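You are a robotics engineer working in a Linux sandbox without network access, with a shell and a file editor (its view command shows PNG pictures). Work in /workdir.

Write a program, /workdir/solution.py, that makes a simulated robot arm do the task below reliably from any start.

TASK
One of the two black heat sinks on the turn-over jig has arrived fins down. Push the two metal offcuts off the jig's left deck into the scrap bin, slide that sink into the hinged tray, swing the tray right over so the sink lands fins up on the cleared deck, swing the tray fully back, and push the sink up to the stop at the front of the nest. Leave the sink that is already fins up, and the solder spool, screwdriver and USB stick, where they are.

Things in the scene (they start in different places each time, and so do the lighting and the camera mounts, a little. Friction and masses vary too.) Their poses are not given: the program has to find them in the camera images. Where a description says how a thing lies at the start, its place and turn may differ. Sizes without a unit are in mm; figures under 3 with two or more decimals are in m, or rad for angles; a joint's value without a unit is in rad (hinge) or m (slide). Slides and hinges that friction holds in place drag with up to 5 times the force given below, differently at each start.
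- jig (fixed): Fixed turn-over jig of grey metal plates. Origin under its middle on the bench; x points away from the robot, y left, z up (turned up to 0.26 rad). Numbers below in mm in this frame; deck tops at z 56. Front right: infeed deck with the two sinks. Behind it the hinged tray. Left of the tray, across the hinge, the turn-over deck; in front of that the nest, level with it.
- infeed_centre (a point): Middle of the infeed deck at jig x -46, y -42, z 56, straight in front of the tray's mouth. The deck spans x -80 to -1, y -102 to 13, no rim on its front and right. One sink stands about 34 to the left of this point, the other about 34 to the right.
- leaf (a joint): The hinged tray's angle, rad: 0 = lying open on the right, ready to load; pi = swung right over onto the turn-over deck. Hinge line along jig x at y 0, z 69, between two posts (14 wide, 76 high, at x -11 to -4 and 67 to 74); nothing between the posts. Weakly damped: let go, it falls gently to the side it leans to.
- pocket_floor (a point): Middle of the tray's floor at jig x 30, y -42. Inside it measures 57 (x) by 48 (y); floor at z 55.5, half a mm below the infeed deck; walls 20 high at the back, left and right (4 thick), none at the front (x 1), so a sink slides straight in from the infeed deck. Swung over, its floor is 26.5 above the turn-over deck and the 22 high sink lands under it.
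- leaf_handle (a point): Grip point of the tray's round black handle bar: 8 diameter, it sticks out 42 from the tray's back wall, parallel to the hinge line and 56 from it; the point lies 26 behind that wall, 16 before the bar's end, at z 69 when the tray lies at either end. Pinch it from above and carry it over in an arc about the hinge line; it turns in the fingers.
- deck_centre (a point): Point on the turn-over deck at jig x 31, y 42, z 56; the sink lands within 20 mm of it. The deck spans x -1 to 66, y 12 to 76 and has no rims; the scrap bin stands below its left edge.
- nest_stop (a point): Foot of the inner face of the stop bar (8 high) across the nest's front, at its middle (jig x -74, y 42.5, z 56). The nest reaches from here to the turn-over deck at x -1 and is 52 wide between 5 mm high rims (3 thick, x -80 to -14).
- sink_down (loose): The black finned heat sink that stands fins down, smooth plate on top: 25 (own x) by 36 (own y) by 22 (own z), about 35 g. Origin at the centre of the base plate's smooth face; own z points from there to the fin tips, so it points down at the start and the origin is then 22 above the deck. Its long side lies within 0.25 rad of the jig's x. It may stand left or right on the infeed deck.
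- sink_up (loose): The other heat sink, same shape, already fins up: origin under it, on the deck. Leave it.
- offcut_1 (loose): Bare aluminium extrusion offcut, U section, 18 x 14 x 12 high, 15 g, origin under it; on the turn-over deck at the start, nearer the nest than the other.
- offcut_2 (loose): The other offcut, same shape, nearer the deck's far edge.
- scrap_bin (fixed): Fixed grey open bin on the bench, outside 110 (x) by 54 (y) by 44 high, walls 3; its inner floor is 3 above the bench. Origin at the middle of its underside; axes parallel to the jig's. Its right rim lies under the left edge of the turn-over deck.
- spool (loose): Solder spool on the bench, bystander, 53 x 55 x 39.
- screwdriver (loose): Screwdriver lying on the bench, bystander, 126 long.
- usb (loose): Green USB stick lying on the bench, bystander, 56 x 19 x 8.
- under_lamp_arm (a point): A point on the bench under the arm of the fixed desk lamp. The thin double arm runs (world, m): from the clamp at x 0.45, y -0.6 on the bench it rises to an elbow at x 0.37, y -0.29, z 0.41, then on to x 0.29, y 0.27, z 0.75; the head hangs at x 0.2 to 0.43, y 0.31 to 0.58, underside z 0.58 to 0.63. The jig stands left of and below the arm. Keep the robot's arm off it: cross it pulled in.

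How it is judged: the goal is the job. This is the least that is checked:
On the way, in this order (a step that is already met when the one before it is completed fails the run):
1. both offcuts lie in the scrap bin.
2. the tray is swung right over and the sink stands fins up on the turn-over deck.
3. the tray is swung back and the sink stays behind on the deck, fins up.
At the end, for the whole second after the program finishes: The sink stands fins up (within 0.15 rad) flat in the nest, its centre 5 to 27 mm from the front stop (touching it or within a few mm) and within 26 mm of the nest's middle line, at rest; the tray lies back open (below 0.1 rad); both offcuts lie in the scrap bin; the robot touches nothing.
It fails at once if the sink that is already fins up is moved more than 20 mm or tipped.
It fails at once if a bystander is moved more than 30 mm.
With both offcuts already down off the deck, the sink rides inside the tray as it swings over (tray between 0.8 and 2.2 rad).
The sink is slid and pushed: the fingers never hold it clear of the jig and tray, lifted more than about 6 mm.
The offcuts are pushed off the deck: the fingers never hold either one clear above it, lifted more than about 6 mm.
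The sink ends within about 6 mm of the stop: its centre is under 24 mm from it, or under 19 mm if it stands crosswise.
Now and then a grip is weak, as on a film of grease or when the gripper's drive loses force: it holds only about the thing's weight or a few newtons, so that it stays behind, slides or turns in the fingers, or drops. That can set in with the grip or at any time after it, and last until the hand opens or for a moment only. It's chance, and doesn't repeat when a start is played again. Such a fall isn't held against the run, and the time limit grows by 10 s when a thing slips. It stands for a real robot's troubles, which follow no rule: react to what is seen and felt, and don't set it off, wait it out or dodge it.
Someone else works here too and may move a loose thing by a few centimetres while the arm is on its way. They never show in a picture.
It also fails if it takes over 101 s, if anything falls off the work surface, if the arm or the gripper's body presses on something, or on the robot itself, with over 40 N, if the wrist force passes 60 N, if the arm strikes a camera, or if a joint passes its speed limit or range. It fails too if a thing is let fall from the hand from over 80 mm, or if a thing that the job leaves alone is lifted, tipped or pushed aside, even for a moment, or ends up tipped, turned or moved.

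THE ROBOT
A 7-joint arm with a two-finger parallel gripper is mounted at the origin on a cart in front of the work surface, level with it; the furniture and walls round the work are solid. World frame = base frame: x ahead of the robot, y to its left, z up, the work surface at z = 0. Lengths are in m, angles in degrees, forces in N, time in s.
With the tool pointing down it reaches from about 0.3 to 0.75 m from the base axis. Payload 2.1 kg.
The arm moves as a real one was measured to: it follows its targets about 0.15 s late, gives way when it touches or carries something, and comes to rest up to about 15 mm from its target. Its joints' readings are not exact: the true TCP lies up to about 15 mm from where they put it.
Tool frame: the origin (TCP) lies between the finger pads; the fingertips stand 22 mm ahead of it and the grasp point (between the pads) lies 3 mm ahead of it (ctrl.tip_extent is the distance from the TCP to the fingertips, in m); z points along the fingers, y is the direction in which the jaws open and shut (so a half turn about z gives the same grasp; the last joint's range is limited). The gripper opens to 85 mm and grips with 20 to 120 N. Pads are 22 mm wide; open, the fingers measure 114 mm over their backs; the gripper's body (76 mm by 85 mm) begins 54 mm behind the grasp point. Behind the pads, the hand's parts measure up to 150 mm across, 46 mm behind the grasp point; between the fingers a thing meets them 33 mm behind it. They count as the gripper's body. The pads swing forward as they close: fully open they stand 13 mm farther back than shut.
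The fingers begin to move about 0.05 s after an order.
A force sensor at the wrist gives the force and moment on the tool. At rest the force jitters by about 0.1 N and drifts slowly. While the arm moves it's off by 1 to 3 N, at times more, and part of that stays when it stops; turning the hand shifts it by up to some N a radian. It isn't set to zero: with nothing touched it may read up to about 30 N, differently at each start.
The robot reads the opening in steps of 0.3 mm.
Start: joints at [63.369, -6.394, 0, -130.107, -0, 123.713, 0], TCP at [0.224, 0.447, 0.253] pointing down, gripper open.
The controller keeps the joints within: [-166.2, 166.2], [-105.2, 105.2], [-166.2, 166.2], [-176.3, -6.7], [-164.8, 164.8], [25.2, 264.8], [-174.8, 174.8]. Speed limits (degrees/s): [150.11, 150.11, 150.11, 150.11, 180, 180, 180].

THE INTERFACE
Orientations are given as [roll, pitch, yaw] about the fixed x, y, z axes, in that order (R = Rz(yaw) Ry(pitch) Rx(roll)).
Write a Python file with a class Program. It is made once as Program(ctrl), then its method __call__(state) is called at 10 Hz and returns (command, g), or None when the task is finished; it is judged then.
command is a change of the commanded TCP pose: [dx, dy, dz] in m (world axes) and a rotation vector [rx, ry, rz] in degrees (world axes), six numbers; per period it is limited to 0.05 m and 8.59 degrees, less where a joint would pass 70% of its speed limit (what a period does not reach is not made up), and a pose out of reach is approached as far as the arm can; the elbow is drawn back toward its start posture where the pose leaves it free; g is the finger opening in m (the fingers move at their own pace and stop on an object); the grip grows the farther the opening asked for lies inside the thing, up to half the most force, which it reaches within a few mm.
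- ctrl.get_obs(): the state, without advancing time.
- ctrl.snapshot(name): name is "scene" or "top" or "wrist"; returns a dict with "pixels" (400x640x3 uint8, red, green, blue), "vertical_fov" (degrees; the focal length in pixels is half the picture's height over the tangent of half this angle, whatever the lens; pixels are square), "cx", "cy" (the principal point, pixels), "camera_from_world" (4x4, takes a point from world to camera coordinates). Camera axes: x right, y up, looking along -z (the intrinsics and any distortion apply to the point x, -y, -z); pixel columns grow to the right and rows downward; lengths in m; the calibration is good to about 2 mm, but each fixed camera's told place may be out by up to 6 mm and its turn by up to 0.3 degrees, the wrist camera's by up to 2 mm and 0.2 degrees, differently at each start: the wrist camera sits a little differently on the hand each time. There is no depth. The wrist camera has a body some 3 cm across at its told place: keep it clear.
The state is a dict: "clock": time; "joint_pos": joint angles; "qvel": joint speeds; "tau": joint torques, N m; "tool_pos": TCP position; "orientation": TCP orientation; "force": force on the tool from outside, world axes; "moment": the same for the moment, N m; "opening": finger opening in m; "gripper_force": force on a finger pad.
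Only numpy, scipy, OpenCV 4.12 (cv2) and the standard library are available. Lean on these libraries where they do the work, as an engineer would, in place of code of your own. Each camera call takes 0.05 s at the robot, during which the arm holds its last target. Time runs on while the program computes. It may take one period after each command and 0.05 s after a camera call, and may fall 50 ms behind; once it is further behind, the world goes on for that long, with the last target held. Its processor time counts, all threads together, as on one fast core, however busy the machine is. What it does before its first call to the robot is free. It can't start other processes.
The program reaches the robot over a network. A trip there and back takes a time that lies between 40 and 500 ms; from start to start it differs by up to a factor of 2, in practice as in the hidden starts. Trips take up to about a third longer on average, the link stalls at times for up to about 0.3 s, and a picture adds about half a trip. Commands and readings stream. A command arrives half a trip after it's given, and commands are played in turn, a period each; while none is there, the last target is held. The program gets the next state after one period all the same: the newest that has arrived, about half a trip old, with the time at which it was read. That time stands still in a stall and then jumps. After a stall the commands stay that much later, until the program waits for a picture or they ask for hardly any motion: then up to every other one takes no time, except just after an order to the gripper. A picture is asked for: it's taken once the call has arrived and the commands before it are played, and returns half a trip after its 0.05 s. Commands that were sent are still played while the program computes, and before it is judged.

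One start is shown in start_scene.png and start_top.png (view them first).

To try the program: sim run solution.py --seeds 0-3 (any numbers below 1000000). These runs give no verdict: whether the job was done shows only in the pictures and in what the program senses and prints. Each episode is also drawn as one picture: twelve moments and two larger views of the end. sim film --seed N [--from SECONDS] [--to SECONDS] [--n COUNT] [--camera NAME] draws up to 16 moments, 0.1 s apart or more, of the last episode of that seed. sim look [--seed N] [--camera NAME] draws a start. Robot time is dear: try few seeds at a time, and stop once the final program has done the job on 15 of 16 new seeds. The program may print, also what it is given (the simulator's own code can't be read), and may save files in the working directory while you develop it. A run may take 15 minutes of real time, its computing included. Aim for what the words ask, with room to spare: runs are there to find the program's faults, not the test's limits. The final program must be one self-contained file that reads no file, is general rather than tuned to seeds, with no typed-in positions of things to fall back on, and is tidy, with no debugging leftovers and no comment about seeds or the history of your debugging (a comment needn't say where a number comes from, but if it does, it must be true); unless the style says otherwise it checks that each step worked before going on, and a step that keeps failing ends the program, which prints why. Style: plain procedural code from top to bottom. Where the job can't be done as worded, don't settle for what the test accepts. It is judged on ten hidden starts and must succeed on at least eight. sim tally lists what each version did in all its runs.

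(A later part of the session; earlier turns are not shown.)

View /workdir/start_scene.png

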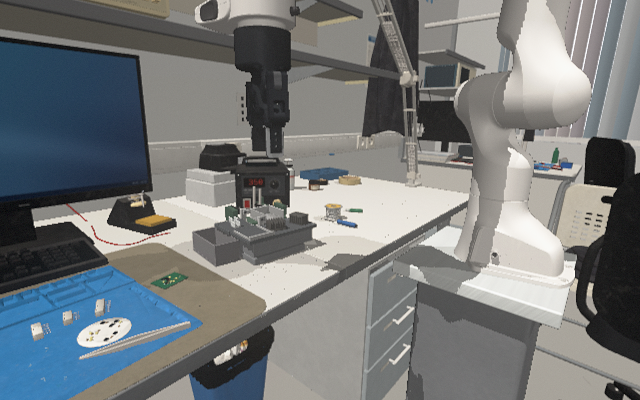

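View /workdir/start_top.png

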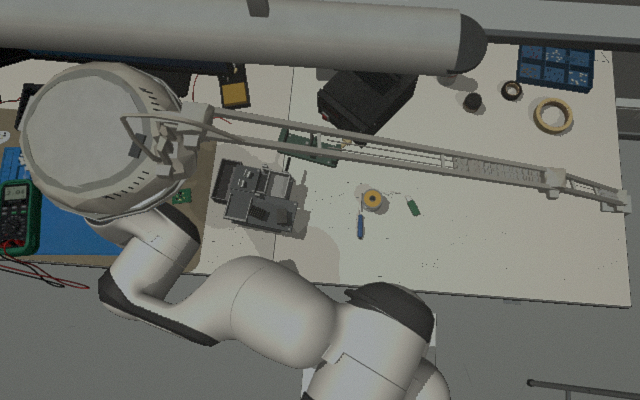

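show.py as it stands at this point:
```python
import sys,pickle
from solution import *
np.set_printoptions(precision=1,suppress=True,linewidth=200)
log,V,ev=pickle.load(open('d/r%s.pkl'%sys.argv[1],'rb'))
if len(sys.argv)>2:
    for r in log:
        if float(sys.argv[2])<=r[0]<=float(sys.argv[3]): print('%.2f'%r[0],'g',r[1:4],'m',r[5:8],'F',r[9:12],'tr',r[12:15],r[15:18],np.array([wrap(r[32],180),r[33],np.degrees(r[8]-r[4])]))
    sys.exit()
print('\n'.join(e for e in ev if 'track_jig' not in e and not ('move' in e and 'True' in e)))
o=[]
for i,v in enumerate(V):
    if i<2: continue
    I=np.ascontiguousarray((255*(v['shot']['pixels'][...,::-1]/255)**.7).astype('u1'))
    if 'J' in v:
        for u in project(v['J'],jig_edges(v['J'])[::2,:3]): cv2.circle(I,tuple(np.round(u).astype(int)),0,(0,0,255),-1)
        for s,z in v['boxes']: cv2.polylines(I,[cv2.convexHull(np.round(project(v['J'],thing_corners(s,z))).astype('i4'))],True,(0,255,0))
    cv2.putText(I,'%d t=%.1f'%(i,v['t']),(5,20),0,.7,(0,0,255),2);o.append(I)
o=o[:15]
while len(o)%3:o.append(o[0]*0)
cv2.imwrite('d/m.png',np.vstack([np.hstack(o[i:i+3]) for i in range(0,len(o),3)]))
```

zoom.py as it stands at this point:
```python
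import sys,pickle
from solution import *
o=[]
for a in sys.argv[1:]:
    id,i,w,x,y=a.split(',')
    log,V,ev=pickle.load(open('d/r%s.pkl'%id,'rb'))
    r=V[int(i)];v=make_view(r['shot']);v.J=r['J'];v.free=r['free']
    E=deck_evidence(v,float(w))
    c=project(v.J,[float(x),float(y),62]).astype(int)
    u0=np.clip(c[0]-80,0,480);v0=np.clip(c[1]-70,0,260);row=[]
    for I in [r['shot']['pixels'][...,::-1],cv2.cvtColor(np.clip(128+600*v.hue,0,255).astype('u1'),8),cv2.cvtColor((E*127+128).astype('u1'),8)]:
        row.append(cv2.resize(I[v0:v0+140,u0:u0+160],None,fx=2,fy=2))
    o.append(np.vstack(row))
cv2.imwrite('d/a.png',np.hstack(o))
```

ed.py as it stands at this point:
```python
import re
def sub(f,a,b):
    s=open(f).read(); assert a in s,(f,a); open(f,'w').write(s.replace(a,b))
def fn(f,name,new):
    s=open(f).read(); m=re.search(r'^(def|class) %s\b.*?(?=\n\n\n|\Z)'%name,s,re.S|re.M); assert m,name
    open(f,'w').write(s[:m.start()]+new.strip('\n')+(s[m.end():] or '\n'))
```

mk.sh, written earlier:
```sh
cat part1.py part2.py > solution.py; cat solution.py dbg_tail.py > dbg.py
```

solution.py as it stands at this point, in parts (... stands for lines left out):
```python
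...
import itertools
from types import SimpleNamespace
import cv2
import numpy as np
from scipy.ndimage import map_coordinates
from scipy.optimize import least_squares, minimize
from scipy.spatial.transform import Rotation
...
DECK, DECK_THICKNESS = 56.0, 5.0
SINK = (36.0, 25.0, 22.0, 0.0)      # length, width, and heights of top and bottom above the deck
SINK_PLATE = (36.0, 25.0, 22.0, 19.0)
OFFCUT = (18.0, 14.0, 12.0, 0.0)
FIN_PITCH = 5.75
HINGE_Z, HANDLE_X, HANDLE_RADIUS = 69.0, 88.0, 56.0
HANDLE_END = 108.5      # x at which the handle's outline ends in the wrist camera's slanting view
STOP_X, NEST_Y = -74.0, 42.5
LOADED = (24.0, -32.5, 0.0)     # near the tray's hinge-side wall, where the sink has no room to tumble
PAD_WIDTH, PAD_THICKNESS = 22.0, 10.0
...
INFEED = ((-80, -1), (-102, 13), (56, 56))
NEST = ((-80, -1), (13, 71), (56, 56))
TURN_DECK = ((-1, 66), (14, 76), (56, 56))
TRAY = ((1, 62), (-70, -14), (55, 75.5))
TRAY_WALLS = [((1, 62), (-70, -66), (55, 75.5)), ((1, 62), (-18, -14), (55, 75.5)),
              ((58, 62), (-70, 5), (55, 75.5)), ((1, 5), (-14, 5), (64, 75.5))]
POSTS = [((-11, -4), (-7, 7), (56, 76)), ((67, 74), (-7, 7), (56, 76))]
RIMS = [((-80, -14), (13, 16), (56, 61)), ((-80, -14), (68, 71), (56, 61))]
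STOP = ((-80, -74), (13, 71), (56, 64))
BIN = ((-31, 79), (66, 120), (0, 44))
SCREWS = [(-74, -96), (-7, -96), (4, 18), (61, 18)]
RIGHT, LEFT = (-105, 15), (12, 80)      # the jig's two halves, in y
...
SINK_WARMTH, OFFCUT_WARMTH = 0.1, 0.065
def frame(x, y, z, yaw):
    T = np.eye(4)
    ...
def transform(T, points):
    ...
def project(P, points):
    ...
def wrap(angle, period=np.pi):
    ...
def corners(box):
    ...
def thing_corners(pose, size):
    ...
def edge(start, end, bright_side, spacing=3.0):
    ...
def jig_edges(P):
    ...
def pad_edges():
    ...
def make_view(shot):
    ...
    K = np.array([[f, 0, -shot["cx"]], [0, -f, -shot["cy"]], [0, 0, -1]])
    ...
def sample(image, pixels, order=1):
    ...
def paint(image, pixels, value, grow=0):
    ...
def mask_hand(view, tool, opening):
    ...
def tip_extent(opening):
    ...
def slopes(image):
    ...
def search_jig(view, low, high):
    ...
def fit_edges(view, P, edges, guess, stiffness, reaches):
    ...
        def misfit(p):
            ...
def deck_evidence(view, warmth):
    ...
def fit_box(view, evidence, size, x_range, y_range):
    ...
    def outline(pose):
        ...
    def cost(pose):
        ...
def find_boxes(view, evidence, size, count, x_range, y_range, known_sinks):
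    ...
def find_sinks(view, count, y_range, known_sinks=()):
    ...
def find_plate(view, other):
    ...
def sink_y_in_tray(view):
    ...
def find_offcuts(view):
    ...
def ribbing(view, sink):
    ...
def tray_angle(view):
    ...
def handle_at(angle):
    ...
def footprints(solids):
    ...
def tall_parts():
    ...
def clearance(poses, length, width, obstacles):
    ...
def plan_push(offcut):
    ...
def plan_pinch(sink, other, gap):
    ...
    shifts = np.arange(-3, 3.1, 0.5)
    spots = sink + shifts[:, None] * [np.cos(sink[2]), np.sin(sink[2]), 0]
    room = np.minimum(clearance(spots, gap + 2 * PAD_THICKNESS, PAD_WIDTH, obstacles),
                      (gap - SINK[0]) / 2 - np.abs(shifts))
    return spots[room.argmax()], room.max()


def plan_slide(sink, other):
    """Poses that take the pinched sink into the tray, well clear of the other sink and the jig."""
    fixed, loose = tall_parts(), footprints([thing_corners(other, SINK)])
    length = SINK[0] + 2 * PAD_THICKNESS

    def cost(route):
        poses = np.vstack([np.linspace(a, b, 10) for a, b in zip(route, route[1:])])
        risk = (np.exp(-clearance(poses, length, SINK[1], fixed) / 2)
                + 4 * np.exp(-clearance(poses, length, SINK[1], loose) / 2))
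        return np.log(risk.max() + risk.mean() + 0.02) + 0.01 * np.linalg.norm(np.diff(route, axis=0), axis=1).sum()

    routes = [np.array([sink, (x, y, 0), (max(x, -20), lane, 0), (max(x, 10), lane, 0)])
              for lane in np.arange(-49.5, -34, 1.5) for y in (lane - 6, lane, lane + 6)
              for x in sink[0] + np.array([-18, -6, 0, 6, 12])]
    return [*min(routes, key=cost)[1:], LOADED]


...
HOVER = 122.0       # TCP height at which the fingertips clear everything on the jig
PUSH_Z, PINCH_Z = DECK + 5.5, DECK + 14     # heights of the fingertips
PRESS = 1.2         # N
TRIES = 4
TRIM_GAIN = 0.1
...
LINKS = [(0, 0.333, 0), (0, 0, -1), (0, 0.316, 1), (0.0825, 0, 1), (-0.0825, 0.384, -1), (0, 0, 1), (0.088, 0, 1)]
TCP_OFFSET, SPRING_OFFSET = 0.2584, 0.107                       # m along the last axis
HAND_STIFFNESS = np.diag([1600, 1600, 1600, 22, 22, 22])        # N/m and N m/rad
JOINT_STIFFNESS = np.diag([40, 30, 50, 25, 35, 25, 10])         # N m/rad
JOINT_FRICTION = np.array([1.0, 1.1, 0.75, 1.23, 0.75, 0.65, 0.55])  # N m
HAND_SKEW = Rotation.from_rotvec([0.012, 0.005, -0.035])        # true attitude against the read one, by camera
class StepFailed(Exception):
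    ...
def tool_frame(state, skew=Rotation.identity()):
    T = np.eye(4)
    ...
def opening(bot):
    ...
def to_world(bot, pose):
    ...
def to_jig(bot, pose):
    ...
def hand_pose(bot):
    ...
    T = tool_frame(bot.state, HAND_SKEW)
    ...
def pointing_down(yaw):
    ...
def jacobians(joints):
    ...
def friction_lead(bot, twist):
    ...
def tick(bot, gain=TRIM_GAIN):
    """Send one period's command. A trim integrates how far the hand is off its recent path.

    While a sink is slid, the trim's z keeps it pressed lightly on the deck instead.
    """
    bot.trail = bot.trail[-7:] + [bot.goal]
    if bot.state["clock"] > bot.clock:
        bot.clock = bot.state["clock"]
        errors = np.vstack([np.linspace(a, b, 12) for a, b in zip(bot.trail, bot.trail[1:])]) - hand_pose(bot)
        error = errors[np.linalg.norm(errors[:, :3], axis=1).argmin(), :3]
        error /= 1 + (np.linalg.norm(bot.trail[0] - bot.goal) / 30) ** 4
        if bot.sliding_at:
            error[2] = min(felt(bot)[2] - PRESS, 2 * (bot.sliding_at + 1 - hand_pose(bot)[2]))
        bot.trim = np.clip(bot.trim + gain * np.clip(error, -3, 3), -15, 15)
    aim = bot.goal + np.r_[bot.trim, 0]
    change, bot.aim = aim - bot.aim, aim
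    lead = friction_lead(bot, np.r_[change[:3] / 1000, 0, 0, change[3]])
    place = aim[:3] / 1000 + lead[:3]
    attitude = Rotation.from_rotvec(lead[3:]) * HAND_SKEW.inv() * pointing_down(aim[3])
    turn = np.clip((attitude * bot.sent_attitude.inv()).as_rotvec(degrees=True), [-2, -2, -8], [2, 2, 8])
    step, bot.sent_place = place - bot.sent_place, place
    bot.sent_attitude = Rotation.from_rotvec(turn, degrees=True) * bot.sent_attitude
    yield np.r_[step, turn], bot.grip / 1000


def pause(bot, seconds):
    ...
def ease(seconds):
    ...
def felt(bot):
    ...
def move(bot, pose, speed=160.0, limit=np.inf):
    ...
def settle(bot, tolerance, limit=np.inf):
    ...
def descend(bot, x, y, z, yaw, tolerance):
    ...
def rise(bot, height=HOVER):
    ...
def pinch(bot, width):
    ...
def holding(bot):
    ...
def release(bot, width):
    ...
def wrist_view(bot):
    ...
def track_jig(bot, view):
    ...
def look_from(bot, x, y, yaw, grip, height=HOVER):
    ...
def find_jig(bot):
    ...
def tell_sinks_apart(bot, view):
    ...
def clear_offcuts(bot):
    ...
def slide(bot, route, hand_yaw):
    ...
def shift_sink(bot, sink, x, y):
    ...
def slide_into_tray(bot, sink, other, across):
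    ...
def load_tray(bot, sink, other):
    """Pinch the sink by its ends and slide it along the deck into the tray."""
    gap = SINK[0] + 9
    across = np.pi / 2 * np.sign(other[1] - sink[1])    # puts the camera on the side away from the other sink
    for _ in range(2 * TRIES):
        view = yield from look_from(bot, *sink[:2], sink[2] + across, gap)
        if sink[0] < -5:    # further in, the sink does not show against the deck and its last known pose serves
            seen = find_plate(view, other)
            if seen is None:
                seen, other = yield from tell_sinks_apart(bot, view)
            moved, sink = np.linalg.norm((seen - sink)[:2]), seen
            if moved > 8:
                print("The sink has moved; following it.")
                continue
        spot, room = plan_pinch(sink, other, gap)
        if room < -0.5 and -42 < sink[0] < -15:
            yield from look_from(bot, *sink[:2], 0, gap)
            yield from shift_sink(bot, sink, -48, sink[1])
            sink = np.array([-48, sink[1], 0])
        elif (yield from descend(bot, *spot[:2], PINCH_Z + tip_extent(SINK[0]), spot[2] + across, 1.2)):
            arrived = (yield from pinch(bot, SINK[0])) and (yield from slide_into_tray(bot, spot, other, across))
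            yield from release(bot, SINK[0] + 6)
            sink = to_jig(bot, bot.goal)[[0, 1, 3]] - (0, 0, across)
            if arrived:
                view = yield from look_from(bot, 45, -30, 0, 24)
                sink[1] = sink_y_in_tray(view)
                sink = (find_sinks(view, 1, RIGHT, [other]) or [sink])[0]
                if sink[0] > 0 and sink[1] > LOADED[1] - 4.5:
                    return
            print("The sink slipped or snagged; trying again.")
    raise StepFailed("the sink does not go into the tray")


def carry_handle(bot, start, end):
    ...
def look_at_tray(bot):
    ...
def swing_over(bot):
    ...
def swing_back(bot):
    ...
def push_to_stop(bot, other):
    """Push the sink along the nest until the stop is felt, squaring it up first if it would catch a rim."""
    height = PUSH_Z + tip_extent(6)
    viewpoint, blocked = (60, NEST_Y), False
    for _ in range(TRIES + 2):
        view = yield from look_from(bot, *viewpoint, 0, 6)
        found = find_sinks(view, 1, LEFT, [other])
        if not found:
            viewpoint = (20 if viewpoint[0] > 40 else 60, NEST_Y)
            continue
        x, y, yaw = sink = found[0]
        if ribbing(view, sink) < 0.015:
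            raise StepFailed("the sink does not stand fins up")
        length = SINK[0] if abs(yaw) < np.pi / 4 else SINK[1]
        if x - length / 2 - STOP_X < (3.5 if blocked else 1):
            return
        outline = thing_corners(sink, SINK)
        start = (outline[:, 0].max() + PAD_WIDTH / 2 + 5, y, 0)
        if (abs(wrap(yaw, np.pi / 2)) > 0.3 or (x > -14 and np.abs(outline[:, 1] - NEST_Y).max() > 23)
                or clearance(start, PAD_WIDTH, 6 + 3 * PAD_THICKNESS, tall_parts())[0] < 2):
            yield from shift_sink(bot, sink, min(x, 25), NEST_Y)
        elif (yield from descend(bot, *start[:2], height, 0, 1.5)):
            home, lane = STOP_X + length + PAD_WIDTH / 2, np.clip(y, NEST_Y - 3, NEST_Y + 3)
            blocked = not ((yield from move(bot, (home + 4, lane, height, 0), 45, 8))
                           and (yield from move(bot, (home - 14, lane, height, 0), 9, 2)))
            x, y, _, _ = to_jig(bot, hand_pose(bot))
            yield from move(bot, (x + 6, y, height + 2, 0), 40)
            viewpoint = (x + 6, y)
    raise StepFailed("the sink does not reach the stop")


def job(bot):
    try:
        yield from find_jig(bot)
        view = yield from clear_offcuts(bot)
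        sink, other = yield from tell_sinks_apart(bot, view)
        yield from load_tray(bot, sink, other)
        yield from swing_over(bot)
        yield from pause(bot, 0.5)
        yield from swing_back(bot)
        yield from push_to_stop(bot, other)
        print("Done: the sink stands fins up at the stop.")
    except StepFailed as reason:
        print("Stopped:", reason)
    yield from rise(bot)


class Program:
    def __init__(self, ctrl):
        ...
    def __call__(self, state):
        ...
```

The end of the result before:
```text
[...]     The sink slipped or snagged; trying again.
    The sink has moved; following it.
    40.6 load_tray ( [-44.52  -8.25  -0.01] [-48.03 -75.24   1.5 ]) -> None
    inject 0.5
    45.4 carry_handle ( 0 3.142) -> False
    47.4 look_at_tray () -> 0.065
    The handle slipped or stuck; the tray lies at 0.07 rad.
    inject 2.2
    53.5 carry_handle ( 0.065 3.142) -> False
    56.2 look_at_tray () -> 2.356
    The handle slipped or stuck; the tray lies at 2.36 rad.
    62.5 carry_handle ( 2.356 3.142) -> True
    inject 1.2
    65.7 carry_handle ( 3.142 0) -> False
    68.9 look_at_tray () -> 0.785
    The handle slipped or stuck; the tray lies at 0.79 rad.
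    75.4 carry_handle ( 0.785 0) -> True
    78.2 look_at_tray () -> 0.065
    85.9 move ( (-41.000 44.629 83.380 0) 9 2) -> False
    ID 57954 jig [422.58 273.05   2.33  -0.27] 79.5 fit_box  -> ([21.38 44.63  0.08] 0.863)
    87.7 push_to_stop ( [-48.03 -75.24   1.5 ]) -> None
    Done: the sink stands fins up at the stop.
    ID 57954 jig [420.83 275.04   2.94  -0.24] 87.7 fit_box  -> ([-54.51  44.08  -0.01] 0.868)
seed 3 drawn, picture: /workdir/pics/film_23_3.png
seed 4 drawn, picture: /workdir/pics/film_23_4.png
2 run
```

```bash
cd /workdir; f(){ python3 show.py $@ | awk 'NR%2==0' | tr -s ' ' | cut -d'[' -f1-6; echo; }; f 57954 21 26; f 57954 85 87; python3 -c "
import pickle
print('\n'.join(e for e in pickle.load(open('d/r57954.pkl','rb'))[2] if e[0]!='V' and 17.2<float(e.split()[0])<41 and 'move' not in e and 'track' not in e))"; python3 zoom.py 57954,7,.1,-40,-30 57954,-1,.1,-56,42 25095,-1,.1,-56,42 23047,-1,.1,-56,42
```

View /workdir/d/a.png

```text
21.16 g [-46.3 -7.9 108.5] m [-46.4 -8.4 112.7] F [ 0.1 -0.1 0.2] tr [0.9 1.8 1.4] [45. 45.1 0. ] 
21.36 g [-46.3 -7.9 101.2] m [-46.5 -8.3 112.5] F [0. 0.2 0.1] tr [1. 1.9 1.3] [45. 45.1 0. ] 
21.56 g [-46.3 -7.9 93.9] m [-46.5 -8.2 110. ] F [-0.2 0.1 0.5] tr [1.1 2. 1.3] [45. 45.1 0. ] 
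21.75 g [-46.3 -7.9 90.2] m [-46.3 -7.9 102.7] F [-0.1 0. -0.1] tr [1.1 2. 1.3] [45. 45.1 0. ] 
21.95 g [-46.3 -7.9 90.2] m [-46.2 -7.7 94.5] F [0. 0. 0.4] tr [1.1 2. 1.3] [45. 45.1 0. ] 
22.14 g [-46.3 -7.9 90.2] m [-46. -7.5 90.1] F [ 0.5 0. -0.2] tr [1. 1.9 1.3] [45. 45.1 0. ] 
22.35 g [-46.3 -7.9 90.2] m [-45.9 -7.3 89.7] F [ 0.5 0.3 -0.1] tr [1. 1.9 1.3] [35. 45.1 0. ] 
22.56 g [-46.3 -7.9 90.2] m [-45.9 -7.3 89.7] F [0.3 0.2 0.1] tr [1. 1.9 1.3] [33. 40. 0.] 
22.76 g [-46.3 -7.9 90.2] m [-45.7 -7. 90.2] F [ 0. -0.1 0.2] tr [1. 1.9 1.3] [33. 33.9 50.6] 
22.97 g [-46.3 -11.3 90.1] m [-45.7 -7. 90.1] F [ 0.6 -0. -0.5] tr [0.8 1.8 1.1] [33. 35.6 10.6] 
23.13 g [-46.3 -18. 90. ] m [-45.6 -7.1 90.1] F [0.2 0.2 0.1] tr [0.7 1.7 0.9] [33. 35.9 1.1] 
23.35 g [-46.3 -24.8 89.8] m [-46.1 -8.5 89.1] F [0.7 0.8 0.2] tr [0.6 1.6 0.7] [33. 35.9 1.1] 
23.55 g [-46.3 -30.4 89.7] m [-46. -14.7 86.8] F [ 0.3 0.6 -0.5] tr [0.5 1.6 0.4] [33. 35.9 0.9] 
23.74 g [-46.3 -31.5 89.7] m [-46. -21.2 86.7] F [0.4 0.1 0.1] tr [0.5 1.6 0.1] [33. 35.9 0.9] 
23.95 g [-46.3 -31.5 89.7] m [-46.2 -27.5 87. ] F [ 0.8 -0.1 -0.3] tr [ 0.5 1.6 -0.2] [33. 35.9 1.1] 
24.15 g [-46.3 -31.5 89.7] m [-46.7 -29.3 87. ] F [ 0.5 -0. 0. ] tr [ 0.5 1.6 -0.4] [33. 35.9 1. ] 
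24.36 g [-46.3 -31.5 89.7] m [-46.7 -29.3 87. ] F [ 0.6 0.1 -0.1] tr [ 0.5 1.2 -0.6] [33. 35.9 1.1] 
24.56 g [-46.3 -31.5 89.7] m [-46.7 -29.3 87. ] F [0.5 0.2 0.1] tr [ 0.5 0.8 -0.9] [33. 35.9 1.1] 
24.76 g [-46.3 -31.5 89.7] m [-46.8 -29.3 86.9] F [0.9 0.3 0.1] tr [ 0.5 0.3 -1.1] [33. 35.9 1.1] 
24.93 g [-46.3 -31.5 89.7] m [-46.9 -29.5 86.6] F [ 0.6 0.1 -0.1] tr [ 0.5 -0.1 -1.3] [33. 35.9 1. ] 
25.16 g [-45.6 -32.1 89.6] m [-46.2 -31.2 85.9] F [ 0.4 0.1 -0.2] tr [ 0.5 -0.3 -1.5] [42. 35.6 1.1] 
25.62 g [-45.6 -32.1 89.6] m [-46.2 -31.3 85.8] F [ 0.3 0.2 -0.1] tr [ 0.5 -0.3 -1.5] [42. 35.6 1.1] 
25.85 g [-45.6 -32.1 97.7] m [-46.2 -31.4 85.8] F [ 0.5 0.2 -0. ] tr [ 0.6 -0.5 -0.9] [42. 42. 0.] 
25.98 g [-45.6 -32.1 113.9] m [-46.2 -31.4 85.8] F [0.4 0.2 0.1] tr [ 0.6 -0.6 -0.3] [42. 42. 0.] 

85.18 g [-31.6 44.6 83.4] m [-25.3 43.9 83.5] F [ 0.6 -0.1 -0.2] tr [-0.2 -1.3 2.9] [6. 6.1 0.1] 
85.38 g [-33.3 44.6 83.4] m [-27.1 44. 83.5] F [ 0.6 0.2 -0.1] tr [-0.2 -1.1 2.9] [6. 6.1 0.1] 
85.58 g [-35. 44.6 83.4] m [-28.9 44.1 83.5] F [ 0.8 -0.3 -0. ] tr [-0.2 -1. 2.8] [6. 6.1 0.1] 
85.78 g [-36.7 44.6 83.4] m [-29.5 44.4 83.8] F [ 2. -0. 0.1] tr [-0.4 -1. 2.8] [6. 6.1 0.8] 
85.98 g [-26.6 44.4 84.6] m [-29.7 44.5 84.1] F [ 3.3 -0.3 -0. ] tr [-0.3 -1. 2.8] [6. 6.1 1.4] 
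86.18 g [-23.6 44.4 85.4] m [-29.8 44.4 84.5] F [ 2.5 -0.5 0.3] tr [-0.4 -1. 2.7] [6. 6.1 1.2] 
86.38 g [-23.6 44.4 92.7] m [-27.3 44.4 85.6] F [-0. 0.2 0.1] tr [-0.3 -1. 2.6] [6. 6.1 0. ] 
86.58 g [-23.6 44.4 107.4] m [-23.7 44.4 87.3] F [ 0.1 -0.2 -0.2] tr [-0.3 -1. 2.5] [6. 6.1 0. ] 
86.78 g [-23.6 44.4 119.6] m [-22.4 45.7 89.9] F [-0.2 -0.1 -0.4] tr [-0.3 -1. 2.5] [6. 6.1 0. ] 
86.98 g [-23.6 44.4 122. ] m [-20.7 47.3 102.7] F [-0.2 0. -0.2] tr [-0.6 -1.1 2.4] [6. 6.1 0. ] 

19.4 fit_edges  -> ([422.51 273.19   3.04  -0.27] 123)
19.4 fit_box  -> ([-44.3   -7.86   0.01] 0.967)
19.4 plan_pinch ([-44.3   -7.86   0.01] [-48.03 -75.24   1.5 ] 45.000) -> ([-46.3   -7.88   0.01] 2.500)
22.2 descend ( -46.298 -7.876 90.200 -1.563 1.200) -> True
22.9 pinch ( 36.000) -> True
22.9 plan_slide ([-46.3   -7.88   0.01] [-48.03 -75.24   1.5 ]) -> ([-46.3 -31.5   0. ] [-20.  -37.5   0. ] [ 10.  -37.5   0. ] (24.000 -32.500 0.000))
25.2 slide ( ([-46.3 -31.5   0. ]) -1.571) -> True
25.4 fit_edges  -> ([422.04 273.85   3.11  -0.27] 84)
25.4 fit_box  -> ([-46.32  -8.78  -0.02] 0.925)
27.1 fit_edges  -> ([422.59 273.43   3.18  -0.26] 123)
27.1 fit_box  -> ([-46.41  -8.67  -0.04] 0.966)
28.2 fit_edges  -> ([422.52 273.3    3.    -0.26] 115)
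28.2 fit_box  -> ([-46.43  -8.58  -0.03] 0.966)
28.2 plan_pinch ([-46.43  -8.58  -0.03] [-48.03 -75.24   1.5 ] 45.000) -> ([-47.43  -8.55  -0.03] 3.500)
31.0 descend ( -47.427 -8.545 90.200 -1.605 1.200) -> True
31.6 pinch ( 36.000) -> True
31.6 plan_slide ([-47.43  -8.55  -0.03] [-48.03 -75.24   1.5 ]) -> ([-41.43 -31.5    0.  ] [-20.  -37.5   0. ] [ 10.  -37.5   0. ] (24.000 -32.500 0.000))
34.1 slide ( ([-41.43 -31.5    0.  ]) -1.571) -> True
34.5 fit_edges  -> ([422.09 273.66   2.78  -0.27] 90)
34.5 fit_box  -> ([-43.11 -29.89  -0.  ] 0.767)
37.6 slide ( ([-20.  -37.5   0. ] [ 10.  -37.5   0. ] (24.000 -32.500 0.000)) -1.571) -> True
40.6 fit_edges  -> ([422.72 273.28   2.99  -0.26] 126)
40.6 fit_box  -> ([  31. -105.    0.] -0.000)
40.6 load_tray ( [-44.52  -8.25  -0.01] [-48.03 -75.24   1.5 ]) -> None
```

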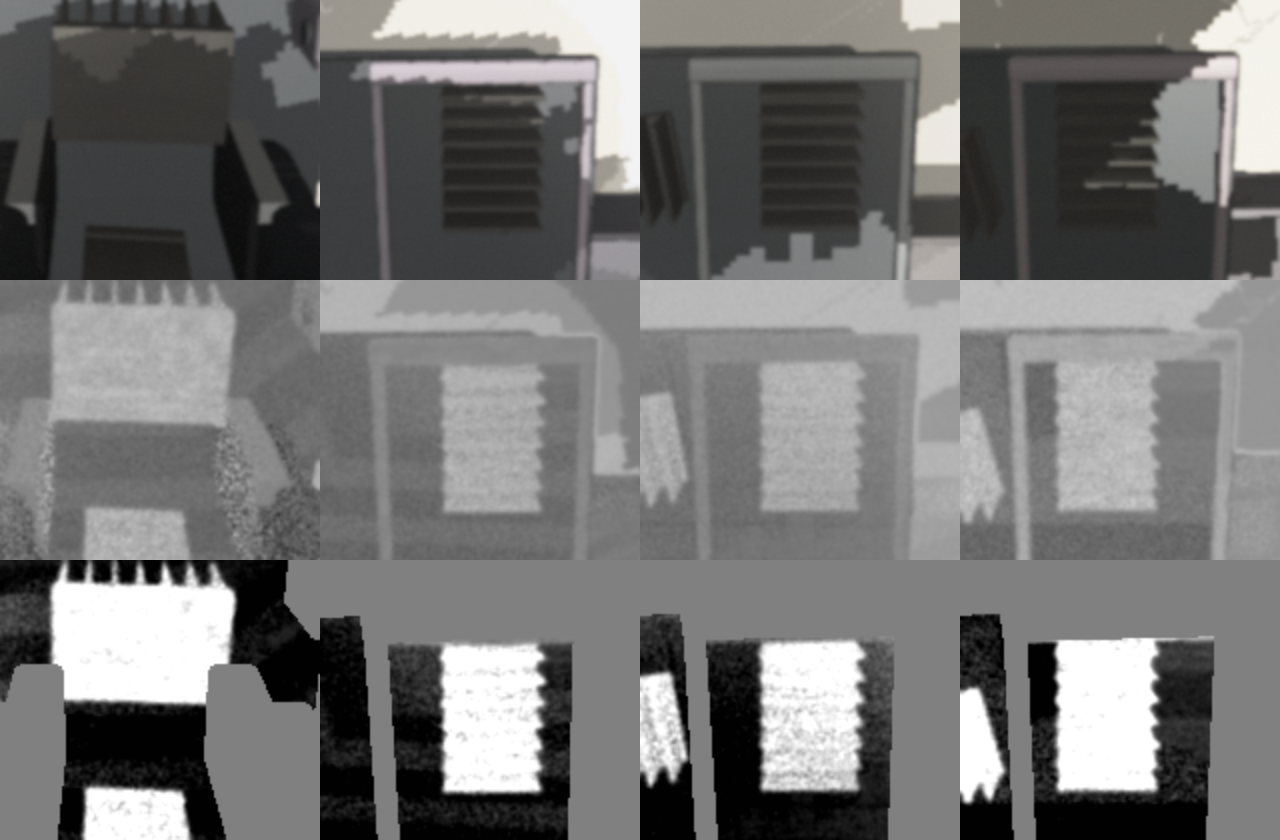

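```bash
cd /workdir; python3 - <<'E'
from ed import *
A,B='part1.py','part2.py'
sub(B,"            error[2] = min(felt(bot)[2] - PRESS, 2 * (bot.sliding_at + 1 - hand_pose(bot)[2]))","            sunk = bot.sliding_at - hand_pose(bot)[2]\n            error[2] = np.clip(felt(bot)[2] - PRESS, 2 * (sunk - 2), 2 * (sunk + 1))")
sub(B,"def plan_slide(",'''def plan_retreat(sink, other):
    """Place to draw the sink back to by its sides, and the room this leaves beside the other sink."""
    loose = footprints([thing_corners(other, SINK)])
    places = np.array([(x, np.clip(sink[1] + dy, -80, -8), 0) for x in (-48, -36) for dy in (0, -8, 8, -16, 16)])
    room = np.array([clearance(np.linspace(sink, place, 8), SINK[0], SINK[1] + 12 + 2 * PAD_THICKNESS, loose).min()
                     for place in places])
    best = np.minimum(room, 6).argmax()
    return places[best], room[best]


def plan_slide(''')
sub(B,"""        if room < -0.5 and -42 < sink[0] < -15:""","""        retreat, side_room = plan_retreat(sink, other)
        if room < -0.5 and side_room > 3 and -42 < sink[0] < -12:""")
sub(B,"""sink, -48, sink[1])
            sink = np.array([-48, sink[1], 0])""","""sink, *retreat[:2])
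            sink = retreat""")
sub(B,"viewpoint = (x + 6, y)","viewpoint = (min(x + 45, 60), y)")
sub(B,"""else 1):
            return
""","""else 1):
            return view, sink
""")
sub(B,"""        yield from push_to_stop(bot, other)
        print("Done: the sink stands fins up at the stop.")
""","""        view, sink = yield from push_to_stop(bot, other)
        print("Done: the sink stands fins up, its centre %.0f mm from the stop and %.0f mm off the middle line."
              % (sink[0] - STOP_X, abs(sink[1] - NEST_Y)))
        for seen in find_sinks(view, 1, RIGHT, [sink]):
            print("The other sink is seen within %.1f mm and %.2f rad of where it was."
                  % (np.linalg.norm((seen - other)[:2]), abs(wrap(seen[2] - other[2]))))
""")
E
sh mk.sh; sed -n '/-- motion/,$p' solution.py; awk 'length>120' solution.py; sim run solution.py --seeds 100-105
```

```text
# ---------------------------------------------------------------- motion

HOVER = 122.0       # TCP height at which the fingertips clear everything on the jig
PUSH_Z, PINCH_Z = DECK + 5.5, DECK + 14     # heights of the fingertips
PRESS = 1.2         # N
TRIES = 4
TRIM_GAIN = 0.1

# The arm: links as modified DH rows (a, d in m, sine of the twist), and a fitted model of its give.
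LINKS = [(0, 0.333, 0), (0, 0, -1), (0, 0.316, 1), (0.0825, 0, 1), (-0.0825, 0.384, -1), (0, 0, 1), (0.088, 0, 1)]
TCP_OFFSET, SPRING_OFFSET = 0.2584, 0.107                       # m along the last axis
HAND_STIFFNESS = np.diag([1600, 1600, 1600, 22, 22, 22])        # N/m and N m/rad
JOINT_STIFFNESS = np.diag([40, 30, 50, 25, 35, 25, 10])         # N m/rad
JOINT_FRICTION = np.array([1.0, 1.1, 0.75, 1.23, 0.75, 0.65, 0.55])  # N m
HAND_SKEW = Rotation.from_rotvec([0.012, 0.005, -0.035])        # true attitude against the read one, by camera


class StepFailed(Exception):
    pass


def tool_frame(state, skew=Rotation.identity()):
    T = np.eye(4)
    T[:3, :3] = (skew * Rotation.from_euler("xyz", state["orientation"], degrees=True)).as_matrix()
    T[:3, 3] = np.multiply(state["tool_pos"], 1000)
    return T


def opening(bot):
    return bot.state["opening"] * 1000


def to_world(bot, pose):
    return np.r_[transform(frame(*bot.jig), pose[:3]), pose[3] + bot.jig[3]]


def to_jig(bot, pose):
    return np.r_[transform(np.linalg.inv(frame(*bot.jig)), pose[:3]), pose[3] - bot.jig[3]]


def hand_pose(bot):
    """Measured (x, y, z, yaw) of the TCP in the world."""
    T = tool_frame(bot.state, HAND_SKEW)
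    return np.r_[T[:3, 3], np.arctan2(T[1, 0], T[0, 0])]


def pointing_down(yaw):
    return Rotation.from_euler("xyz", [np.pi, 0, yaw])


def jacobians(joints):
    """Jacobians of the TCP and of the point at which the hand is sprung."""
    T, frames = np.eye(4), []
    for (a, d, twist), angle in zip(LINKS, joints):
        straight = 1 - abs(twist)
        T = T @ [[1, 0, 0, a], [0, straight, -twist, 0], [0, twist, straight, 0], [0, 0, 0, 1]] @ frame(0, 0, d, angle)
        frames.append(T)
    axes, origins = np.array(frames)[:, :3, 2], np.array(frames)[:, :3, 3]
    return [np.c_[np.cross(axes, origins[-1] + offset * axes[-1] - origins), axes].T
            for offset in (TCP_OFFSET, SPRING_OFFSET)]


def friction_lead(bot, twist):
    """How far the target must lead the hand (m, rad) for the joints to break loose along the twist."""
    joints = np.radians(bot.state["joint_pos"])
    J, sprung = jacobians(joints)
    inverse = np.linalg.pinv(J)
    elbow_drift = -0.07 * joints[2] * (np.eye(7) - inverse @ J)[2]
    bot.drag = np.clip(bot.drag + (inverse @ twist + elbow_drift) / 0.001, -1, 1)
    return J @ np.linalg.solve(sprung.T @ HAND_STIFFNESS @ sprung + JOINT_STIFFNESS, JOINT_FRICTION * bot.drag)


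def tick(bot, gain=TRIM_GAIN):
    """Send one period's command. A trim integrates how far the hand is off its recent path.

    While a sink is slid, the trim's z keeps it pressed lightly on the deck instead.
    """
    bot.trail = bot.trail[-7:] + [bot.goal]
    if bot.state["clock"] > bot.clock:
        bot.clock = bot.state["clock"]
        errors = np.vstack([np.linspace(a, b, 12) for a, b in zip(bot.trail, bot.trail[1:])]) - hand_pose(bot)
        error = errors[np.linalg.norm(errors[:, :3], axis=1).argmin(), :3]
        error /= 1 + (np.linalg.norm(bot.trail[0] - bot.goal) / 30) ** 4
        if bot.sliding_at:
            sunk = bot.sliding_at - hand_pose(bot)[2]
            error[2] = np.clip(felt(bot)[2] - PRESS, 2 * (sunk - 2), 2 * (sunk + 1))
        bot.trim = np.clip(bot.trim + gain * np.clip(error, -3, 3), -15, 15)
    aim = bot.goal + np.r_[bot.trim, 0]
    change, bot.aim = aim - bot.aim, aim
    lead = friction_lead(bot, np.r_[change[:3] / 1000, 0, 0, change[3]])
    place = aim[:3] / 1000 + lead[:3]
    attitude = Rotation.from_rotvec(lead[3:]) * HAND_SKEW.inv() * pointing_down(aim[3])
    turn = np.clip((attitude * bot.sent_attitude.inv()).as_rotvec(degrees=True), [-2, -2, -8], [2, 2, 8])
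    step, bot.sent_place = place - bot.sent_place, place
    bot.sent_attitude = Rotation.from_rotvec(turn, degrees=True) * bot.sent_attitude
    yield np.r_[step, turn], bot.grip / 1000


def pause(bot, seconds):
    for _ in range(round(seconds * 10)):
        yield from tick(bot, 0)


def ease(seconds):
    """Shares of the way done after each period, with a soft start and stop."""
    count = max(2, int(np.ceil(seconds * 10)) + 2)
    pace = np.minimum(3, np.minimum(np.arange(count) + 1, count - np.arange(count)))
    return np.cumsum(pace) / pace.sum()


def felt(bot):
    """Force on the tool since the last tare, in the jig's axes."""
    return (np.array(bot.state["force"]) - bot.tare) @ frame(*bot.jig)[:3, :3]


def move(bot, pose, speed=160.0, limit=np.inf):
    """Go straight to a pose. Stop and return False if the force passes the limit."""
    start, end = bot.goal, to_world(bot, pose)
    for share in ease(max(np.linalg.norm((end - start)[:3]) / speed, abs(end[3] - start[3]) / 1.2)):
        if np.linalg.norm(felt(bot)) > limit:
            bot.goal = hand_pose(bot)
            return False
        bot.goal = start + share * (end - start)
        yield from tick(bot)
    return True


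def settle(bot, tolerance, limit=np.inf):
    """Wait for the hand to reach its goal. Return False if the force passes the limit."""
    calm = 0
    for _ in range(16):
        if np.linalg.norm(felt(bot)) > limit:
            bot.goal = hand_pose(bot)
            return False
        error = (bot.goal - hand_pose(bot))[:2 if bot.sliding_at else 3]
        calm = calm + 1 if np.linalg.norm(error) < tolerance else 0
        if calm == 2:
            break
        yield from tick(bot)
    return True


def descend(bot, x, y, z, yaw, tolerance):
    """Line up just above the tallest things, then go down. Return False on meeting something."""
    yield from move(bot, (x, y, max(HOVER - 14, z + 22), yaw), 90)
    yield from settle(bot, tolerance)
    bot.tare = np.array(bot.state["force"])
    if (yield from move(bot, (x, y, z, yaw), 40, 4)) and (yield from settle(bot, tolerance, 4)):
        return True
    print("The fingers met something on the way down; looking again.")
    return False


def rise(bot, height=HOVER):
    x, y, z, yaw = to_jig(bot, bot.goal)
    if z < height - 3:
        yield from move(bot, (x, y, height, yaw), 90)


def pinch(bot, width):
    """Close gently on a thing of this width, and tell whether it is there."""
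    while bot.grip > width - 3:
        bot.grip = max(bot.grip - 5, width - 3)
        yield from tick(bot, 0)
    for _ in range(12):
        yield from tick(bot, 0)
        if bot.state["gripper_force"] > 20:
            break
    yield from tick(bot, 0)
    return holding(bot)


def holding(bot):
    """Whether something of the expected width keeps the fingers from closing."""
    excess = opening(bot) - bot.grip
    return bool(excess < 5 and (excess > 0.5 or bot.state["gripper_force"] > 10))


def release(bot, width):
    bot.grip = width
    for _ in range(10):
        yield from tick(bot, 0)
        if opening(bot) > width - 2:
            break


def wrist_view(bot):
    view = make_view(bot.ctrl.snapshot("wrist"))
    bot.state = bot.ctrl.get_obs()
    tool = tool_frame(bot.state, HAND_SKEW)
    view.P = view.P @ tool_frame(bot.state) @ frame(*bot.mount) @ np.linalg.inv(tool)
    mask_hand(view, tool, opening(bot))
    return view


def track_jig(bot, view):
    """Update the jig's pose from a picture, if enough of it shows."""
    pose, agreeing = fit_edges(view, view.P, jig_edges(view.P @ frame(*bot.jig)), bot.jig,
                               [0.2, 0.2, 0.5, 100], (9, 4, 2))
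    if agreeing > 50 and np.linalg.norm((pose - bot.jig)[:3]) < 10:
        bot.jig = pose
    view.J = view.P @ frame(*bot.jig)
    return view


def look_from(bot, x, y, yaw, grip, height=HOVER):
    yield from rise(bot, height)
    bot.grip = grip
    yield from move(bot, (x, y, height, yaw))
    yield from settle(bot, 4)
    return track_jig(bot, wrist_view(bot))


# ---------------------------------------------------------------- the job

def find_jig(bot):
    """Calibrate the wrist camera on the fingertips; find the jig from the top, then from the wrist."""
    view = make_view(bot.ctrl.snapshot("wrist"))
    mount, agreeing = fit_edges(view, view.P @ tool_frame(bot.state), pad_edges(), np.zeros(4),
                                [0.1, 0.1, 0.1, 1e4], (10, 4, 2))
    if agreeing > 50:
        bot.mount = mount
    bot.jig = search_jig(make_view(bot.ctrl.snapshot("top")), (120, -450), (800, 650))
    for x, y in ((10, 10), (30, -10), (10, 40)):
        yield from move(bot, (x, y, 175, 0), 220)
        yield from settle(bot, 5)
        view = wrist_view(bot)
        rough = search_jig(view, bot.jig[:2] - 190, bot.jig[:2] + 190)
        edges = jig_edges(view.P @ frame(*rough))
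        fits = [fit_edges(view, view.P, edges, rough + (0, dy, dz, 0), [0.01, 0.01, 0.01, 1], (12, 6, 3, 2))
                for dy in (-8, 0, 8) for dz in (-7, 7)]
        pose, agreeing = max(fits, key=lambda fit: fit[1])
        if agreeing > 130:
            bot.jig = pose
            return
    raise StepFailed("the jig is not to be found")


def tell_sinks_apart(bot, view):
    """Poses of the fins-down sink and of the one to leave alone."""
    for y in (-40, -20, -55):
        sinks = sorted(find_sinks(view, 2, RIGHT), key=lambda sink: ribbing(view, sink))
        if len(sinks) == 2 and ribbing(view, sinks[1]) > 2 * ribbing(view, sinks[0]):
            return sinks
        view = yield from look_from(bot, 25, y, 0, 0)
    raise StepFailed("cannot tell which sink is fins down")


def clear_offcuts(bot):
    """Push the offcuts over the deck's left edge with the shut fingers. Return the view of the bare deck."""
    height = PUSH_Z + tip_extent(0)
    for pushes in range(2 * TRIES):
        view = yield from look_from(bot, 32, -2, 0, 0)
        offcuts = find_offcuts(view)
        if not offcuts and pushes < 2:
            offcuts = find_offcuts((yield from look_from(bot, 70, NEST_Y, 0, 0)))
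        if not offcuts and not pushes:
            raise StepFailed("the offcuts are not to be seen")
        if not offcuts:
            return view
        start, end, yaw = plan_push(min(offcuts, key=lambda offcut: offcut[1]))
        if (yield from descend(bot, *start, height, yaw, 2)):
            yield from move(bot, (*end, height, yaw), 45, 12)
            yield from pause(bot, 0.2)
    raise StepFailed("an offcut stays on the turn-over deck")


def slide(bot, route, hand_yaw):
    """Slide the pinched sink through the poses without lifting it. False if it snags or is lost."""
    height = to_jig(bot, bot.goal)[2] - 0.5
    bot.sliding_at, free = hand_pose(bot)[2], True
    for x, y, yaw in route:
        free = free and holding(bot) and (yield from move(bot, (x, y, height, yaw + hand_yaw), 35, 15))
    free = free and (yield from settle(bot, 2, 15)) and holding(bot)
    bot.sliding_at = None
    return free


def shift_sink(bot, sink, x, y):
    """Pinch a badly placed sink by its left and right, which squares it up, and slide it to (x, y)."""
    width = SINK[1] if abs(sink[2]) < np.pi / 4 else SINK[0]
    bot.grip = width + 12
    if (yield from descend(bot, *sink[:2], PINCH_Z + tip_extent(width), wrap(sink[2], np.pi / 2), 1.5)):
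        if (yield from pinch(bot, width)):
            yield from slide(bot, [(x, y, 0)], 0)
        yield from release(bot, width + 8)


def slide_into_tray(bot, sink, other, across):
    """Slide the pinched sink in, checking that it has come along before it passes the other one."""
    if sink[0] > -10:
        return (yield from slide(bot, [(max(sink[0], 10), sink[1], 0), LOADED], across))
    route = plan_slide(sink, other)
    if not (yield from slide(bot, route[:1], across)):
        return False
    seen = find_plate(track_jig(bot, wrist_view(bot)), other)
    if seen is None or abs(seen[1] - to_jig(bot, hand_pose(bot))[1]) > 3.5:
        return False
    return (yield from slide(bot, route[1:], across))


def load_tray(bot, sink, other):
    """Pinch the sink by its ends and slide it along the deck into the tray."""
    gap = SINK[0] + 9
    across = np.pi / 2 * np.sign(other[1] - sink[1])    # puts the camera on the side away from the other sink
    for _ in range(2 * TRIES):
        view = yield from look_from(bot, *sink[:2], sink[2] + across, gap)
        if sink[0] < -5:    # further in, the sink does not show against the deck and its last known pose serves
            seen = find_plate(view, other)
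            if seen is None:
                seen, other = yield from tell_sinks_apart(bot, view)
            moved, sink = np.linalg.norm((seen - sink)[:2]), seen
            if moved > 8:
                print("The sink has moved; following it.")
                continue
        spot, room = plan_pinch(sink, other, gap)
        retreat, side_room = plan_retreat(sink, other)
        if room < -0.5 and side_room > 3 and -42 < sink[0] < -12:
            yield from look_from(bot, *sink[:2], 0, gap)
            yield from shift_sink(bot, sink, *retreat[:2])
            sink = retreat
        elif (yield from descend(bot, *spot[:2], PINCH_Z + tip_extent(SINK[0]), spot[2] + across, 1.2)):
            arrived = (yield from pinch(bot, SINK[0])) and (yield from slide_into_tray(bot, spot, other, across))
            yield from release(bot, SINK[0] + 6)
            sink = to_jig(bot, bot.goal)[[0, 1, 3]] - (0, 0, across)
            if arrived:
                view = yield from look_from(bot, 45, -30, 0, 24)
                sink[1] = sink_y_in_tray(view)
                sink = (find_sinks(view, 1, RIGHT, [other]) or [sink])[0]
                if sink[0] > 0 and sink[1] > LOADED[1] - 4.5:
                    return
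            print("The sink slipped or snagged; trying again.")
    raise StepFailed("the sink does not go into the tray")


def carry_handle(bot, start, end):
    """Pinch the handle, carry it round the hinge and let go. Tell whether it was held all the way."""
    lift = (0, 0, tip_extent(8) - 12)
    grip_point = handle_at(start) + lift
    bot.grip = 24
    if np.linalg.norm(to_jig(bot, bot.goal)[:3] - grip_point) > 6:
        yield from move(bot, (*grip_point[:2], max(HOVER, grip_point[2] + 35), 0))
        if not (yield from descend(bot, *grip_point, 0, 1.5)):
            return False
    held = yield from pinch(bot, 8)
    for share in np.r_[ease(abs(end - start) / 1.5), np.ones(7)]:
        force = felt(bot)
        held = held and holding(bot) and np.linalg.norm(force) < 30
        if not held:
            break
        bot.goal = to_world(bot, (*(handle_at(start + share * (end - start)) + lift), 0))
        yield from tick(bot, 0)
    held = held and np.linalg.norm((bot.goal - hand_pose(bot))[:3]) < 8
    yield from release(bot, 24)
    return held


def look_at_tray(bot):
    """The angle at which the tray comes to rest; the hinge's friction can hold it part of the way."""
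    previous = np.inf
    for _ in range(TRIES):
        angle = tray_angle((yield from look_from(bot, HANDLE_X + 10, 0, 0, 0, HINGE_Z + HANDLE_RADIUS + 45)))
        if angle is None:
            continue
        if abs(wrap(angle)) < 0.1 or abs(angle - previous) < 0.08:
            return angle
        previous = angle
    raise StepFailed("the tray's handle is not to be seen at rest")


def swing_over(bot):
    angle = 0
    for _ in range(TRIES):
        if (yield from carry_handle(bot, angle, np.pi)):
            return
        angle = yield from look_at_tray(bot)
        print("The handle slipped or stuck; the tray lies at %.2f rad." % angle)
        if angle > np.pi - 0.07:
            return
    raise StepFailed("the tray does not swing over")


def swing_back(bot):
    angle = np.pi
    for _ in range(TRIES):
        carried = yield from carry_handle(bot, angle, 0)
        angle = yield from look_at_tray(bot)
        if angle < (0.25 if carried else 0.07):
            return
        print("The handle slipped or stuck; the tray lies at %.2f rad." % angle)
    raise StepFailed("the tray does not swing back")


def push_to_stop(bot, other):
    """Push the sink along the nest until the stop is felt, squaring it up first if it would catch a rim."""
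    height = PUSH_Z + tip_extent(6)
    viewpoint, blocked = (60, NEST_Y), False
    for _ in range(TRIES + 2):
        view = yield from look_from(bot, *viewpoint, 0, 6)
        found = find_sinks(view, 1, LEFT, [other])
        if not found:
            viewpoint = (20 if viewpoint[0] > 40 else 60, NEST_Y)
            continue
        x, y, yaw = sink = found[0]
        if ribbing(view, sink) < 0.015:
            raise StepFailed("the sink does not stand fins up")
        length = SINK[0] if abs(yaw) < np.pi / 4 else SINK[1]
        if x - length / 2 - STOP_X < (3.5 if blocked else 1):
            return view, sink
        outline = thing_corners(sink, SINK)
        start = (outline[:, 0].max() + PAD_WIDTH / 2 + 5, y, 0)
        if (abs(wrap(yaw, np.pi / 2)) > 0.3 or (x > -14 and np.abs(outline[:, 1] - NEST_Y).max() > 23)
                or clearance(start, PAD_WIDTH, 6 + 3 * PAD_THICKNESS, tall_parts())[0] < 2):
            yield from shift_sink(bot, sink, min(x, 25), NEST_Y)
        elif (yield from descend(bot, *start[:2], height, 0, 1.5)):
            home, lane = STOP_X + length + PAD_WIDTH / 2, np.clip(y, NEST_Y - 3, NEST_Y + 3)
            blocked = not ((yield from move(bot, (home + 4, lane, height, 0), 45, 8))
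                           and (yield from move(bot, (home - 14, lane, height, 0), 9, 2)))
            x, y, _, _ = to_jig(bot, hand_pose(bot))
            yield from move(bot, (x + 6, y, height + 2, 0), 40)
            viewpoint = (min(x + 45, 60), y)
    raise StepFailed("the sink does not reach the stop")


def job(bot):
    try:
        yield from find_jig(bot)
        view = yield from clear_offcuts(bot)
        sink, other = yield from tell_sinks_apart(bot, view)
        yield from load_tray(bot, sink, other)
        yield from swing_over(bot)
        yield from pause(bot, 0.5)
        yield from swing_back(bot)
        view, sink = yield from push_to_stop(bot, other)
        print("Done: the sink stands fins up, its centre %.0f mm from the stop and %.0f mm off the middle line."
              % (sink[0] - STOP_X, abs(sink[1] - NEST_Y)))
        for seen in find_sinks(view, 1, RIGHT, [sink]):
            print("The other sink is seen within %.1f mm and %.2f rad of where it was."
                  % (np.linalg.norm((seen - other)[:2]), abs(wrap(seen[2] - other[2]))))
    except StepFailed as reason:
        print("Stopped:", reason)
    yield from rise(bot)


class Program:
    def __init__(self, ctrl):
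        state = ctrl.get_obs()
        bot = SimpleNamespace(ctrl=ctrl, state=state, clock=state["clock"], tare=np.array(state["force"]), jig=None,
                              mount=np.zeros(4), grip=85.0, sliding_at=None, trim=np.array([0, 0, 1.5]), drag=np.zeros(7))
        bot.goal = bot.aim = hand_pose(bot)
        bot.trail = [bot.goal]
        bot.sent_place = np.array(state["tool_pos"])
        bot.sent_attitude = pointing_down(np.radians(state["orientation"][2]))
        self.bot, self.commands = bot, job(bot)

    def __call__(self, state):
        self.bot.state = state
        return next(self.commands, None)
                              mount=np.zeros(4), grip=85.0, sliding_at=None, trim=np.array([0, 0, 1.5]), drag=np.zeros(7))
seed 100: ran (65.16 s, 0.58 s of it while the program computed)
  peaks (forces smoothed over 0.04 s; joint_speed as a share of its limit): {'wrist_N': 12.11, 'joint_speed': 0.37}
  printed:
    The handle slipped or stuck; the tray lies at 2.98 rad.
    The handle slipped or stuck; the tray lies at 2.98 rad.
    The handle slipped or stuck; the tray lies at 2.95 rad.
    The handle slipped or stuck; the tray lies at 2.98 rad.
    Stopped: the tray does not swing over
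seed 101: ran (53.53 s, 0.57 s of it while the program computed)
  peaks (forces smoothed over 0.04 s; joint_speed as a share of its limit): {'wrist_N': 12.5, 'joint_speed': 0.38}
  printed:
    Done: the sink stands fins up, its centre 16 mm from the stop and 6 mm off the middle line.
    The other sink is seen within 0.7 mm and 0.01 rad of where it was.
seed 102: ran (58.24 s, 0.55 s of it while the program computed)
  peaks (forces smoothed over 0.04 s; joint_speed as a share of its limit): {'wrist_N': 11.73, 'joint_speed': 0.4}
  printed:
    Done: the sink stands fins up, its centre 15 mm from the stop and 1 mm off the middle line.
    The other sink is seen within 0.6 mm and 0.00 rad of where it was.
seed 103: ran (55.88 s, 0.55 s of it while the program computed)
  peaks (forces smoothed over 0.04 s; joint_speed as a share of its limit): {'wrist_N': 11.4, 'joint_speed': 0.38}
  printed:
    Done: the sink stands fins up, its centre 17 mm from the stop and 3 mm off the middle line.
    The other sink is seen within 0.4 mm and 0.02 rad of where it was.
seed 104: ran (54.93 s, 0.54 s of it while the program computed)
  peaks (forces smoothed over 0.04 s; joint_speed as a share of its limit): {'wrist_N': 11.14, 'joint_speed': 0.35}
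  printed:
    Done: the sink stands fins up, its centre 16 mm from the stop and 1 mm off the middle line.
    The other sink is seen within 0.0 mm and 0.01 rad of where it was.
seed 105: ran (55.59 s, 0.54 s of it while the program computed)
  peaks (forces smoothed over 0.04 s; joint_speed as a share of its limit): {'wrist_N': 11.52, 'joint_speed': 0.38}
  printed:
    Done: the sink stands fins up, its centre 16 mm from the stop and 4 mm off the middle line.
    The other sink is seen within 0.5 mm and 0.01 rad of where it was.
seed 100 drawn, picture: /workdir/pics/film_29_100.png
seed 101 drawn, picture: /workdir/pics/film_29_101.png
seed 102 drawn, picture: /workdir/pics/film_29_102.png
seed 103 drawn, picture: /workdir/pics/film_29_103.png
seed 104 drawn, picture: /workdir/pics/film_29_104.png
seed 105 drawn, picture: /workdir/pics/film_29_105.png
6 run
```

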